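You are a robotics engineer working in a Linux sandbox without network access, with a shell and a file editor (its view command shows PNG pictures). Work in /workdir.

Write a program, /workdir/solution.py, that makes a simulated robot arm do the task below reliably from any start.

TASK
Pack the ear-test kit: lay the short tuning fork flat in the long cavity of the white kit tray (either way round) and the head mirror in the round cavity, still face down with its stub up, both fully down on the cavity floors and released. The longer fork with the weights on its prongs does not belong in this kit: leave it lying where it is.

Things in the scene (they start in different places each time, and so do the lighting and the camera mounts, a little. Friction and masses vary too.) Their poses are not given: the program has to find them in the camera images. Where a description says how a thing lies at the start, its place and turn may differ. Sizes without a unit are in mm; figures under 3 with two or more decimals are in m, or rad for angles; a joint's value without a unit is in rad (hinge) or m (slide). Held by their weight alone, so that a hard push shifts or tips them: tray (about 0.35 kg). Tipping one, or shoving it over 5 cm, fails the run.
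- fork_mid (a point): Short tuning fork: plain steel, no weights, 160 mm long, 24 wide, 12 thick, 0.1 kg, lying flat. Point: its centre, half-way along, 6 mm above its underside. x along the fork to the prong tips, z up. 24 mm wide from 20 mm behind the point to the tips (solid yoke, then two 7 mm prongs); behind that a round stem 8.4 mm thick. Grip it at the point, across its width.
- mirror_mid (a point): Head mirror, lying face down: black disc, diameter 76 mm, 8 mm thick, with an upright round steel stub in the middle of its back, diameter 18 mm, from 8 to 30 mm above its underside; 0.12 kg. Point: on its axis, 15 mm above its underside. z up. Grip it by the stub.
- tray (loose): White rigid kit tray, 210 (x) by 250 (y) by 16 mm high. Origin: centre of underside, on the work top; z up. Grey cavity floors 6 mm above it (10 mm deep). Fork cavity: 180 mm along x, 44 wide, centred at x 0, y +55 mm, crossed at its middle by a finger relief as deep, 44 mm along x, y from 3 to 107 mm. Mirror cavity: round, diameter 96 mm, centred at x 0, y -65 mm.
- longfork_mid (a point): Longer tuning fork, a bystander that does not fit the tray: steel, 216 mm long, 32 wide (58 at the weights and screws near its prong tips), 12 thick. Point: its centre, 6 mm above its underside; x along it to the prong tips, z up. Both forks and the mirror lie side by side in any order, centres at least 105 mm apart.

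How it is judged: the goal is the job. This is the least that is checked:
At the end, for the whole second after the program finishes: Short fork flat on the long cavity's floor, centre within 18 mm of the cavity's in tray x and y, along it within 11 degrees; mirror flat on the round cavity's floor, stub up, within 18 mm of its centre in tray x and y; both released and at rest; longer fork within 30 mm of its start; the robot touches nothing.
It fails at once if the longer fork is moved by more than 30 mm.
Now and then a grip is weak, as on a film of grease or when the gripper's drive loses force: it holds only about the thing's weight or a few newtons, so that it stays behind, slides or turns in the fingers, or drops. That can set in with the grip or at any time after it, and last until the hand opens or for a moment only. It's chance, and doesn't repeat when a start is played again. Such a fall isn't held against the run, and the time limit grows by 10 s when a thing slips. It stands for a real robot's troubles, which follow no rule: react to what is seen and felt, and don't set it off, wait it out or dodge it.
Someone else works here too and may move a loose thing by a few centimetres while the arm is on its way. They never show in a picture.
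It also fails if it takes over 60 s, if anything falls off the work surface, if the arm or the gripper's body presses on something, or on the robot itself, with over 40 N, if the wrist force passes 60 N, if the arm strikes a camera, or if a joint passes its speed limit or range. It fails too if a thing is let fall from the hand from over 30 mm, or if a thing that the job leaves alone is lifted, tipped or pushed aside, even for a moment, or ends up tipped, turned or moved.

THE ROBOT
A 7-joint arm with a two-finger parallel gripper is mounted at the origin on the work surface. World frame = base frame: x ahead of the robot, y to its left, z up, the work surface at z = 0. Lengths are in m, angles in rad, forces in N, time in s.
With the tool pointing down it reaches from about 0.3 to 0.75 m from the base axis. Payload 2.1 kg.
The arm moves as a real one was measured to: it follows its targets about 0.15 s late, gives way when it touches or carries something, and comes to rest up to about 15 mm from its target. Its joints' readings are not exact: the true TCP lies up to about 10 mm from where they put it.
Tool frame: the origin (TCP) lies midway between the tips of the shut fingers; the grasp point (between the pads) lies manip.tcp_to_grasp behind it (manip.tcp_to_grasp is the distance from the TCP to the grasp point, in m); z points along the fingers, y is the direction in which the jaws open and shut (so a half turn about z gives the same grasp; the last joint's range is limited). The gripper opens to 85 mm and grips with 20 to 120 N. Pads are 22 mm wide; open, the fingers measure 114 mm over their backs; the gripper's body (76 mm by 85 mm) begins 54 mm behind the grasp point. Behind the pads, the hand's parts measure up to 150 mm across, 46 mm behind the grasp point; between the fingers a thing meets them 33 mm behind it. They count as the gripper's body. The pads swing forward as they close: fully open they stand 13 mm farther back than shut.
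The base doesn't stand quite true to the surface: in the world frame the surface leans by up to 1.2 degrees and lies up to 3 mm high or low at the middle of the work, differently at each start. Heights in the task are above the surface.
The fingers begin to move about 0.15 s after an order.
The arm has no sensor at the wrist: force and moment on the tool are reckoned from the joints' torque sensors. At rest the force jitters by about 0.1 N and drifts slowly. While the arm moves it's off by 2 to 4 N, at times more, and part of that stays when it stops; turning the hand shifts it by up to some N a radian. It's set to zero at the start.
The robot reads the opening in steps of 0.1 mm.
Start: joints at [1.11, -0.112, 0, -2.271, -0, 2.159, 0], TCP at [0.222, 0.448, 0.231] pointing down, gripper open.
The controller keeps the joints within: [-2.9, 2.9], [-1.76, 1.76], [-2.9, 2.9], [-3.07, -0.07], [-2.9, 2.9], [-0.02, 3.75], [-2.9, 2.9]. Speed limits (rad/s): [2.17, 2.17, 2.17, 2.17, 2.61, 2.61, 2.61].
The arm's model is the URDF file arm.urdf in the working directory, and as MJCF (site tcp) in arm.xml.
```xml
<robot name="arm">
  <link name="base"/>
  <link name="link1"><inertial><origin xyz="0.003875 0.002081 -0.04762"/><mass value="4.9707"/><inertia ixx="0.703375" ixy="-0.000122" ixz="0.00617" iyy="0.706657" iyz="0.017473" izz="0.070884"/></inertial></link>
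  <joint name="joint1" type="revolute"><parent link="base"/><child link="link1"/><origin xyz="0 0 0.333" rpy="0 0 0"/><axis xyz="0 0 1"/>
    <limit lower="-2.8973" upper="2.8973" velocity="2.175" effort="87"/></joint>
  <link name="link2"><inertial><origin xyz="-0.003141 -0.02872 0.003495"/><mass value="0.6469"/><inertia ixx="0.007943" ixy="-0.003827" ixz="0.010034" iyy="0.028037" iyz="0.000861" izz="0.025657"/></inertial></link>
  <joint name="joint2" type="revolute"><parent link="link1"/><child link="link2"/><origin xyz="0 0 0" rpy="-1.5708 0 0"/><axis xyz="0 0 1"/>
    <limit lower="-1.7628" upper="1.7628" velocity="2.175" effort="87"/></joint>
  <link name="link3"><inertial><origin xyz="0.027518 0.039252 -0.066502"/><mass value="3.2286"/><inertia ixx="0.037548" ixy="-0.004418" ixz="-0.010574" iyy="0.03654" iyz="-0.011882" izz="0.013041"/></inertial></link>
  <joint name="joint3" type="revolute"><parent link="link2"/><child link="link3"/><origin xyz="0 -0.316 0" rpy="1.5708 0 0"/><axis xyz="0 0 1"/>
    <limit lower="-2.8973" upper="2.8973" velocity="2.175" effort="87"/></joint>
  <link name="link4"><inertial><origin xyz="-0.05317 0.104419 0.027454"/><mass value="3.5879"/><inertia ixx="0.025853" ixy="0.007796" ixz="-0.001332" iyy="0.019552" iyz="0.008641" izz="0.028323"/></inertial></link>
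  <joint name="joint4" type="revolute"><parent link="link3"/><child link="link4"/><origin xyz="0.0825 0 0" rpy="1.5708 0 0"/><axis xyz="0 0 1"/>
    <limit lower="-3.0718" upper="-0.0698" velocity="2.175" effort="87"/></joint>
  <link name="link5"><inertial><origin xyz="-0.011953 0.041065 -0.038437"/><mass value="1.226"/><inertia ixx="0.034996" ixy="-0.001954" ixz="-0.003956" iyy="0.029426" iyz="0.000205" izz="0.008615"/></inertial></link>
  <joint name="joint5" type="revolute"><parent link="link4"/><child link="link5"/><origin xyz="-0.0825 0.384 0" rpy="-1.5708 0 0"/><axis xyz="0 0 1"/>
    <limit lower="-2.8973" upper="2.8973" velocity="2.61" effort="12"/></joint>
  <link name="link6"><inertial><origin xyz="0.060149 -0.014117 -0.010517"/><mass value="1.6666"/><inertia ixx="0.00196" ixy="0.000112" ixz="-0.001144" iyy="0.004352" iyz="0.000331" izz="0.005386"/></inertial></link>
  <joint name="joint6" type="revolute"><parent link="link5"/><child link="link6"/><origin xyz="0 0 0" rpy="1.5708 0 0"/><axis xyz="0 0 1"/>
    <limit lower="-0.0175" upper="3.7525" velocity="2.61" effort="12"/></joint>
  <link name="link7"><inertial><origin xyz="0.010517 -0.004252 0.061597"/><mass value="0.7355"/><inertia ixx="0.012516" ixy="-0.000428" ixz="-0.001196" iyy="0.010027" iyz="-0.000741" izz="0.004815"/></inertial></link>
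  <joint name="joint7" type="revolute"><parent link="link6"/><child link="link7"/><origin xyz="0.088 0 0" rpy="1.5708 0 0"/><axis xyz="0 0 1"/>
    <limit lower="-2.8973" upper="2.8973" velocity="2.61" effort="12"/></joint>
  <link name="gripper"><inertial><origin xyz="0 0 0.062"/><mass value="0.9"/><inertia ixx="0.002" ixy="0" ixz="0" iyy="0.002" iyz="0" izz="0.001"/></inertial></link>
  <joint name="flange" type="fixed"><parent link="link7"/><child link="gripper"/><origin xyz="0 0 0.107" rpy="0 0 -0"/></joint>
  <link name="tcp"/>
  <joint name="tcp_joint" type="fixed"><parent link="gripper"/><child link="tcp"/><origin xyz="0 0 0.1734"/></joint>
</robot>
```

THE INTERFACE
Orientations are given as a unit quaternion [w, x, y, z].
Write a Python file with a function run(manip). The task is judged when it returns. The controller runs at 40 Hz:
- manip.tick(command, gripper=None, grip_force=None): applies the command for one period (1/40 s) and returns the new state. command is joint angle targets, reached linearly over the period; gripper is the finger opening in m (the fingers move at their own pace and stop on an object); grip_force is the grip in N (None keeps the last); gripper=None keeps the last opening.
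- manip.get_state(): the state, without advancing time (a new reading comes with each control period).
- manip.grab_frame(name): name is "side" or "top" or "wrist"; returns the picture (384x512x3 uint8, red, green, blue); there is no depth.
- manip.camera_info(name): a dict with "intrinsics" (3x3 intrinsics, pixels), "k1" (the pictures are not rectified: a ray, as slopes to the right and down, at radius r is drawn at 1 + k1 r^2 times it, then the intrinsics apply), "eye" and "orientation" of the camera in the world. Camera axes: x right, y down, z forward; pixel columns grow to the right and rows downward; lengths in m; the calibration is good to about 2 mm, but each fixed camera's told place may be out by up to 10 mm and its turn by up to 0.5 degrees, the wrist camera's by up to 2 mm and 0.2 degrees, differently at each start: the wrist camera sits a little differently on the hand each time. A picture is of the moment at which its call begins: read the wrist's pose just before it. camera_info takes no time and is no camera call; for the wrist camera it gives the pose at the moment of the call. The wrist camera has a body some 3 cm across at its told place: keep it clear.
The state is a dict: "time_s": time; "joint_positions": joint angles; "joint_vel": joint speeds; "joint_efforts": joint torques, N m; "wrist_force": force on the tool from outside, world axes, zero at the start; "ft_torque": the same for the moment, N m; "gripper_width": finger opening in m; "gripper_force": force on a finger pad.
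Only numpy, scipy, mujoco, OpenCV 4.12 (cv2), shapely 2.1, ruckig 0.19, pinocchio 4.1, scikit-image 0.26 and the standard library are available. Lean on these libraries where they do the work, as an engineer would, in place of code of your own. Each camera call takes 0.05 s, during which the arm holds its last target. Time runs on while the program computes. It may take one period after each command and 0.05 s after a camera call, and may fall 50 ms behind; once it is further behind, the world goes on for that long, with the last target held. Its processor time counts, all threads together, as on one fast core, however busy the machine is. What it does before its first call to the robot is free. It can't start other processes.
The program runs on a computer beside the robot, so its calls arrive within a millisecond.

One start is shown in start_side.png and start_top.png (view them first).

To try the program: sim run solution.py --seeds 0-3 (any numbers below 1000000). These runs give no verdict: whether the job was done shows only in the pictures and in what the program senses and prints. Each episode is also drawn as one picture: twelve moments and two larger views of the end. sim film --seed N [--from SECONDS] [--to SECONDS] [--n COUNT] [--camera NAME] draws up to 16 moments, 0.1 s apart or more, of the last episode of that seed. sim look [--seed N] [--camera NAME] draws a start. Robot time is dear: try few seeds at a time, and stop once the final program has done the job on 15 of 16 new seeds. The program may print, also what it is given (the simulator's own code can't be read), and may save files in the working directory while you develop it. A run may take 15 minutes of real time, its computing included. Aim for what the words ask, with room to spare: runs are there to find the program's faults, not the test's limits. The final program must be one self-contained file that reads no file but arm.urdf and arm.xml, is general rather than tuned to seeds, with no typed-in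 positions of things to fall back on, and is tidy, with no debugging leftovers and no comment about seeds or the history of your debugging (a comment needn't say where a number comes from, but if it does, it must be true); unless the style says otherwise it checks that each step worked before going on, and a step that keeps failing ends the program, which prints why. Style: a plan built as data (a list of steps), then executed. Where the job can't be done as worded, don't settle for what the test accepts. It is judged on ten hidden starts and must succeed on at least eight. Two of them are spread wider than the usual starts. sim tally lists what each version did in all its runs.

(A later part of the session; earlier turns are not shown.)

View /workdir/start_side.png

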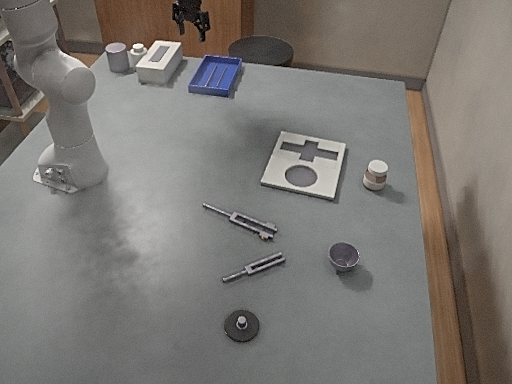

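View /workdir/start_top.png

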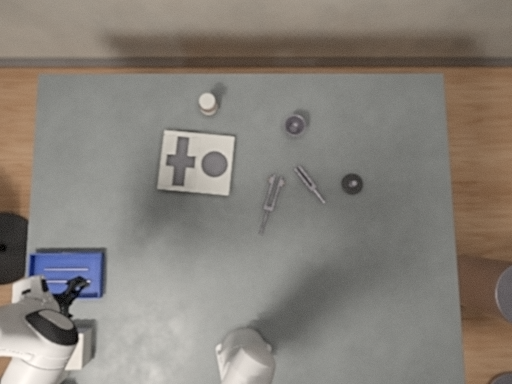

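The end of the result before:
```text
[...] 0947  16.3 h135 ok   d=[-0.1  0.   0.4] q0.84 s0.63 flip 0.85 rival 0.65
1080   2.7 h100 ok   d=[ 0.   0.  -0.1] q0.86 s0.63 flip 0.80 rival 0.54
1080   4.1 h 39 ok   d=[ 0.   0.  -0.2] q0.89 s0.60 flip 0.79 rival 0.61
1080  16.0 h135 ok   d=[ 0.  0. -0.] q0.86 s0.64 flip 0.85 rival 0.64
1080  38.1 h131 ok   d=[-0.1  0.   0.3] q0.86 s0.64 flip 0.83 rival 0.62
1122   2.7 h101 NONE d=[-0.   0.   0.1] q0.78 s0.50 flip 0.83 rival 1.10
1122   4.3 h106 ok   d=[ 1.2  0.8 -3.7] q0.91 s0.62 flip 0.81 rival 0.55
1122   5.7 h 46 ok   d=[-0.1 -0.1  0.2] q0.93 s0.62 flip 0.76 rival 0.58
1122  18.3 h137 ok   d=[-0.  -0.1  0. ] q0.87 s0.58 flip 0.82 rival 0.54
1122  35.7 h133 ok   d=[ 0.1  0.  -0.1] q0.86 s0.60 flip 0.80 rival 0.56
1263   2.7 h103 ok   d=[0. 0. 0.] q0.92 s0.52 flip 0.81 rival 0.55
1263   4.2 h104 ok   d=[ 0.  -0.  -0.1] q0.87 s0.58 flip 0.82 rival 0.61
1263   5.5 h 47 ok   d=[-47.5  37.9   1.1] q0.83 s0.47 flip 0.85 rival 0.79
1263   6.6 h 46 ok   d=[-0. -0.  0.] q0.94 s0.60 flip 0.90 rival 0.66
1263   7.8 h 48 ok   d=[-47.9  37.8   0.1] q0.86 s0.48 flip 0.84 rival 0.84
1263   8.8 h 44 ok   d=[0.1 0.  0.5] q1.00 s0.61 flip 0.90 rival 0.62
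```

```bash
cd /workdir; awk 'length>100{print FILENAME": "FNR}' solution.py; md5sum solution.py; sim run solution.py --seeds 104 | grep -v -e printed: ; sim run solution.py --seeds 200-205 | grep -v -e printed: -e 'both seen'
```

```text
500b0cfd575a8b41e53fc0d6e94e1f4e  solution.py
seed 104: ran (41.1 s, 3.62 s of it while the program computed)
  peaks (forces smoothed over 0.04 s; joint_speed as a share of its limit): {'wrist_N': 8.48, 'joint_speed': 0.47}
    8.1 s: lift failed: the short fork slipped out of the fingers
    23.7 s: the short fork lies 0 mm from the centre of its cavity
    38.8 s: the mirror lies 2 mm from the centre of its cavity
    39.3 s: the short fork lies 1 mm from the centre of its cavity
    The short fork and the mirror were both seen lying in their cavities.
seed 104 drawn, picture: /workdir/pics/film_46_104.png
1 run
seed 200: ran (32.47 s, 2.92 s of it while the program computed)
  peaks (forces smoothed over 0.04 s; joint_speed as a share of its limit): {'wrist_N': 15.02, 'joint_speed': 0.56}
    16.2 s: the short fork lies 1 mm from the centre of its cavity
    30.1 s: the mirror lies 5 mm from the centre of its cavity
    30.7 s: the short fork lies 0 mm from the centre of its cavity
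seed 201: ran (33.48 s, 3.03 s of it while the program computed)
  peaks (forces smoothed over 0.04 s; joint_speed as a share of its limit): {'wrist_N': 16.97, 'joint_speed': 0.55}
    16.1 s: the short fork lies 0 mm from the centre of its cavity
    31.1 s: the mirror lies 3 mm from the centre of its cavity
    31.7 s: the short fork lies 0 mm from the centre of its cavity
seed 202: ran (33.3 s, 2.98 s of it while the program computed)
  peaks (forces smoothed over 0.04 s; joint_speed as a share of its limit): {'wrist_N': 15.15, 'joint_speed': 0.54}
    16.1 s: the short fork lies 0 mm from the centre of its cavity
    30.9 s: the mirror lies 3 mm from the centre of its cavity
    31.6 s: the short fork lies 0 mm from the centre of its cavity
seed 203: ran (33.2 s, 2.92 s of it while the program computed)
  peaks (forces smoothed over 0.04 s; joint_speed as a share of its limit): {'wrist_N': 9.94, 'joint_speed': 0.56}; upsets: ['fork was moved 23 mm at 2.7 s']
    17.0 s: the short fork lies 1 mm from the centre of its cavity
    30.8 s: the mirror lies 4 mm from the centre of its cavity
    31.4 s: the short fork lies 1 mm from the centre of its cavity
seed 204: ran (40.73 s, 3.15 s of it while the program computed)
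  peaks (forces smoothed over 0.04 s; joint_speed as a share of its limit): {'wrist_N': 13.44, 'joint_speed': 0.51}
    16.3 s: the short fork lies 0 mm from the centre of its cavity
    23.8 s: lift failed: the mirror slipped out of the fingers
    38.2 s: the mirror lies 4 mm from the centre of its cavity
    39.0 s: the short fork lies 1 mm from the centre of its cavity
seed 205: ran (34.58 s, 2.98 s of it while the program computed)
  peaks (forces smoothed over 0.04 s; joint_speed as a share of its limit): {'wrist_N': 14.91, 'joint_speed': 0.59}; upsets: ['fork was moved 21 mm at 1.9 s']
    16.6 s: the short fork lies 1 mm from the centre of its cavity
    32.2 s: the mirror lies 3 mm from the centre of its cavity
    32.8 s: the short fork lies 1 mm from the centre of its cavity
seed 200 drawn, picture: /workdir/pics/film_52_200.png
seed 201 drawn, picture: /workdir/pics/film_52_201.png
seed 202 drawn, picture: /workdir/pics/film_52_202.png
seed 203 drawn, picture: /workdir/pics/film_52_203.png
seed 204 drawn, picture: /workdir/pics/film_52_204.png
seed 205 drawn, picture: /workdir/pics/film_52_205.png
6 run
```

```bash
cd /workdir; sim run solution.py --seeds 206-210 | grep -v -e printed: -e drawn
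```

View /workdir/pics/film_46_104.png

```text
seed 206: ran (32.13 s, 2.98 s of it while the program computed)
  peaks (forces smoothed over 0.04 s; joint_speed as a share of its limit): {'wrist_N': 11.89, 'joint_speed': 0.46}; upsets: ['fork was moved 22 mm at 2.0 s']
    15.2 s: the short fork lies 1 mm from the centre of its cavity
    29.7 s: the mirror lies 3 mm from the centre of its cavity
    30.4 s: the short fork lies 1 mm from the centre of its cavity
    The short fork and the mirror were both seen lying in their cavities.
seed 207: ran (33.43 s, 3.03 s of it while the program computed)
  peaks (forces smoothed over 0.04 s; joint_speed as a share of its limit): {'wrist_N': 13.06, 'joint_speed': 0.54}; upsets: ['fork was moved 16 mm at 1.6 s']
    15.8 s: the short fork lies 1 mm from the centre of its cavity
    31.0 s: the mirror lies 4 mm from the centre of its cavity
    31.7 s: the short fork lies 1 mm from the centre of its cavity
    The short fork and the mirror were both seen lying in their cavities.
seed 208: ran (33.54 s, 2.99 s of it while the program computed)
  peaks (forces smoothed over 0.04 s; joint_speed as a share of its limit): {'wrist_N': 11.54, 'joint_speed': 0.54}
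    16.5 s: the short fork lies 0 mm from the centre of its cavity
    31.1 s: the mirror lies 3 mm from the centre of its cavity
    31.8 s: the short fork lies 0 mm from the centre of its cavity
    The short fork and the mirror were both seen lying in their cavities.
seed 209: ran (33.55 s, 3.02 s of it while the program computed)
  peaks (forces smoothed over 0.04 s; joint_speed as a share of its limit): {'wrist_N': 12.34, 'joint_speed': 0.5}
    15.5 s: the short fork lies 2 mm from the centre of its cavity
    31.2 s: the mirror lies 2 mm from the centre of its cavity
    31.8 s: the short fork lies 2 mm from the centre of its cavity
    The short fork and the mirror were both seen lying in their cavities.
seed 210: ran (32.97 s, 2.92 s of it while the program computed)
  peaks (forces smoothed over 0.04 s; joint_speed as a share of its limit): {'wrist_N': 10.11, 'joint_speed': 0.57}; upsets: ['fork was moved 23 mm at 2.4 s']
    17.1 s: the short fork lies 1 mm from the centre of its cavity
    30.5 s: the mirror lies 4 mm from the centre of its cavity
    31.2 s: the short fork lies 0 mm from the centre of its cavity
    The short fork and the mirror were both seen lying in their cavities.
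5 run
```

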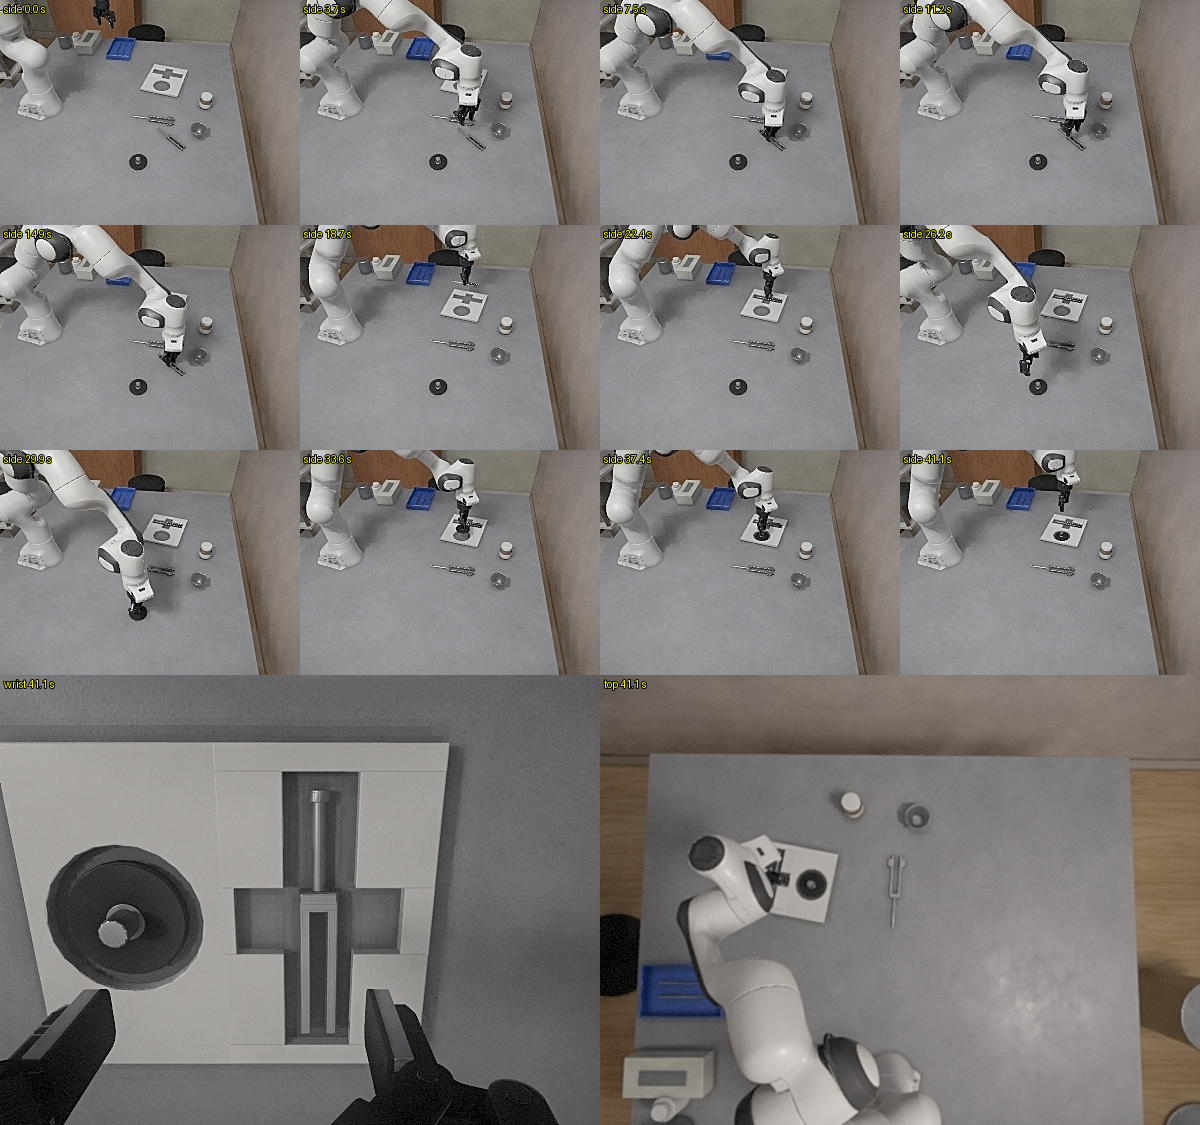

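```bash
cd /workdir; sim run solution.py --seeds 211-215 | grep -v -e printed: -e drawn; python - <<'E'
import cv2,glob,numpy as np
W=[];D=[]
for s in range(200,216):
    im=cv2.imread(sorted(glob.glob(f'pics/film_*_{s}.png'))[-1])
    w=cv2.resize(im[675:1125,:600],(480,360),interpolation=cv2.INTER_AREA); cv2.putText(w,str(s),(400,25),0,.8,(0,255,255),2); W.append(w)
    a,b=im[0:225,0:300],im[450:675,900:1200]
    p=np.hstack([cv2.resize(x[50:225,90:260],(250,257),interpolation=cv2.INTER_CUBIC) for x in (a,b)]); cv2.putText(p,str(s),(5,250),0,.7,(0,255,255),2); D.append(p)
for n,L in (('w',W),('d',D)): cv2.imwrite(f'/tmp/{n}.png',np.vstack([np.hstack(L[i:i+4]) for i in range(0,16,4)]))
E
sim tally; md5sum solution.py
```

View /tmp/w.png

View /tmp/d.png

```text
seed 211: ran (32.82 s, 3.07 s of it while the program computed)
  peaks (forces smoothed over 0.04 s; joint_speed as a share of its limit): {'wrist_N': 9.38, 'joint_speed': 0.45}; upsets: ['fork was moved 22 mm at 1.8 s']
    15.3 s: the short fork lies 0 mm from the centre of its cavity
    30.3 s: the mirror lies 5 mm from the centre of its cavity
    31.0 s: the short fork lies 1 mm from the centre of its cavity
    The short fork and the mirror were both seen lying in their cavities.
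seed 212: ran (33.59 s, 3.02 s of it while the program computed)
  peaks (forces smoothed over 0.04 s; joint_speed as a share of its limit): {'wrist_N': 10.25, 'joint_speed': 0.6}
    15.7 s: the short fork lies 1 mm from the centre of its cavity
    31.1 s: the mirror lies 3 mm from the centre of its cavity
    31.8 s: the short fork lies 1 mm from the centre of its cavity
    The short fork and the mirror were both seen lying in their cavities.
seed 213: ran (32.69 s, 2.94 s of it while the program computed)
  peaks (forces smoothed over 0.04 s; joint_speed as a share of its limit): {'wrist_N': 10.28, 'joint_speed': 0.58}
    16.7 s: the short fork lies 1 mm from the centre of its cavity
    30.2 s: the mirror lies 4 mm from the centre of its cavity
    30.9 s: the short fork lies 1 mm from the centre of its cavity
    The short fork and the mirror were both seen lying in their cavities.
seed 214: ran (33.98 s, 2.95 s of it while the program computed)
  peaks (forces smoothed over 0.04 s; joint_speed as a share of its limit): {'wrist_N': 11.66, 'joint_speed': 0.51}; upsets: ['fork was moved 24 mm at 1.9 s']
    15.8 s: the short fork lies 1 mm from the centre of its cavity
    31.5 s: the mirror lies 3 mm from the centre of its cavity
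    32.2 s: the short fork lies 1 mm from the centre of its cavity
    The short fork and the mirror were both seen lying in their cavities.
seed 215: ran (34.09 s, 2.94 s of it while the program computed)
  peaks (forces smoothed over 0.04 s; joint_speed as a share of its limit): {'wrist_N': 10.89, 'joint_speed': 0.53}; upsets: ['fork was moved 25 mm at 2.3 s']
    17.3 s: the short fork lies 2 mm from the centre of its cavity
    31.7 s: the mirror lies 4 mm from the centre of its cavity
    32.4 s: the short fork lies 1 mm from the centre of its cavity
    The short fork and the mirror were both seen lying in their cavities.
5 run
versions 1-6: 23 runs
version 7, dev/traced.py: 2 runs, on seeds 1-2; peak wrist force 18 N, highest fall 1 mm, largest shift of a thing to be left alone 0 mm
version 8, dev/traced.py: 1 runs, on seeds 4; peak wrist force 13 N, highest fall 4 mm, largest shift of a thing to be left alone 0 mm
version 9, dev/traced.py: 1 runs, on seeds 5; peak wrist force 27 N, highest fall 3 mm, largest shift of a thing to be left alone 0 mm
version 10, dev/traced.py: 1 runs, on seeds 5; peak wrist force 31 N, highest fall 5 mm, largest shift of a thing to be left alone 0 mm
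version 11, dev/traced.py: 1 runs, on seeds 10; peak wrist force 10 N, highest fall 0 mm, largest shift of a thing to be left alone 46 mm
version 12, dev/traced.py: 2 runs, on seeds 14-15; peak wrist force 12 N, highest fall 0 mm, largest shift of a thing to be left alone 0 mm
version 13, dev/traced.py: 1 runs, on seeds 10; peak wrist force 0 N, highest fall 0 mm, largest shift of a thing to be left alone 0 mm
version 14, dev/traced.py: 1 runs, on seeds 15; peak wrist force 12 N, highest fall 11 mm, largest shift of a thing to be left alone 0 mm
version 15, dev/traced.py: 1 runs, on seeds 10; peak wrist force 11 N, highest fall 0 mm, largest shift of a thing to be left alone 0 mm
version 16, solution.py: 10 runs, on seeds 100-109; peak wrist force 12 N, highest fall 0 mm, largest shift of a thing to be left alone 0 mm
version 17, dev/traced.py: 1 runs, on seeds 104; peak wrist force 3 N, highest fall 0 mm, largest shift of a thing to be left alone 0 mm
version 18, solution.py as it stands: 17 runs, on seeds 104,200-215; peak wrist force 17 N, highest fall 2 mm, largest shift of a thing to be left alone 0 mm
500b0cfd575a8b41e53fc0d6e94e1f4e  solution.py
```

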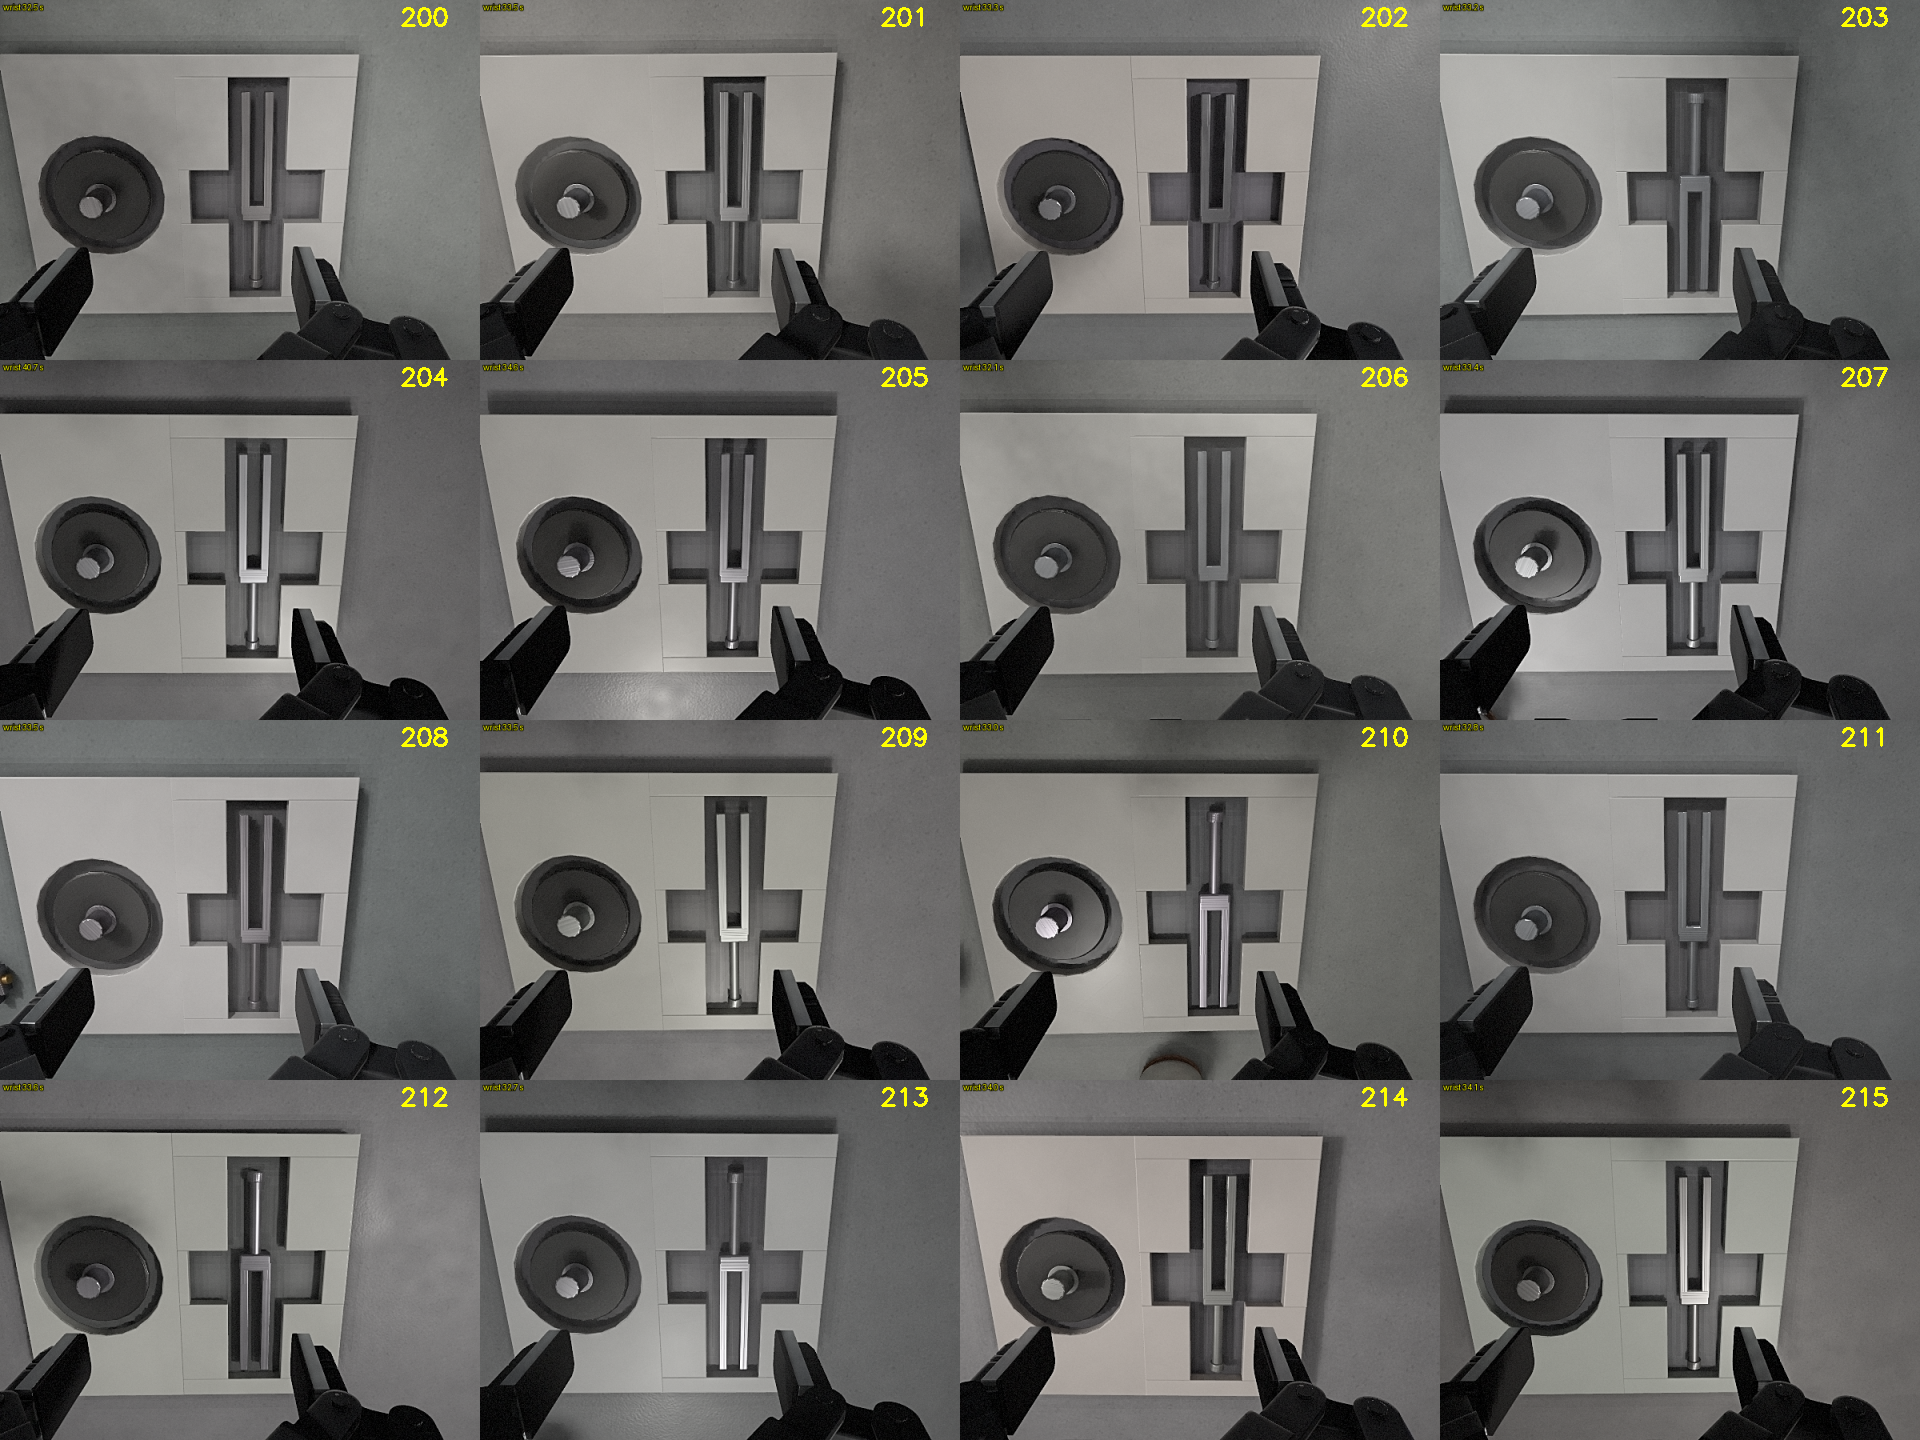

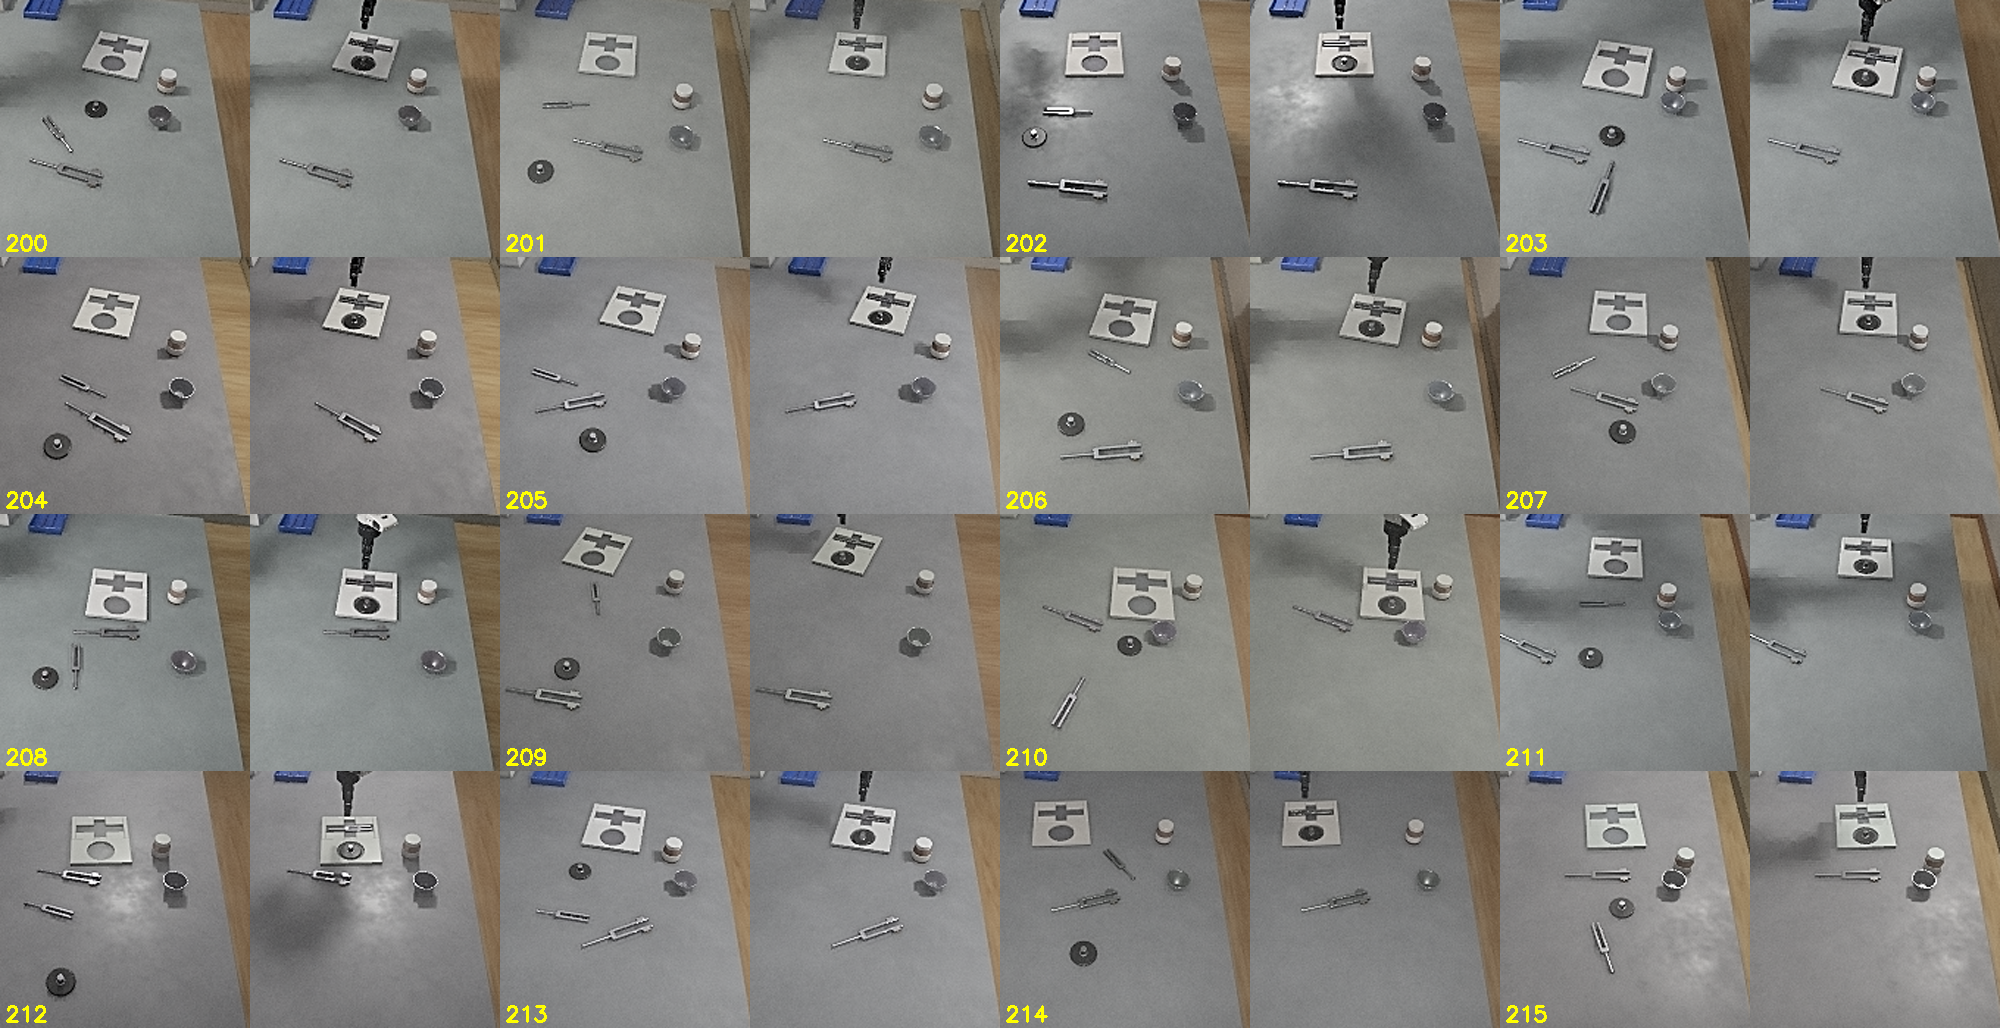

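```bash
cd /workdir; python - <<'E'
import ast,re
s=open('solution.py').read(); t=ast.parse(s)
names=[n.name for n in ast.walk(t) if isinstance(n,(ast.FunctionDef,ast.ClassDef))]+[x.id for n in t.body if isinstance(n,ast.Assign) for x in n.targets]+[a.asname or a.name for n in t.body if isinstance(n,(ast.Import,ast.ImportFrom)) for a in n.names]
print('unused:',[n for n in names if len(re.findall(r'\b'+n+r'\b',s))<2])
print(re.findall(r'.*(?:seed|debug|TODO|pickle|open\().*',s))
E
rm -rf __pycache__ MUJOCO_LOG.TXT; md5sum solution.py
```

```text
unused: []
[]
500b0cfd575a8b41e53fc0d6e94e1f4e  solution.py
```

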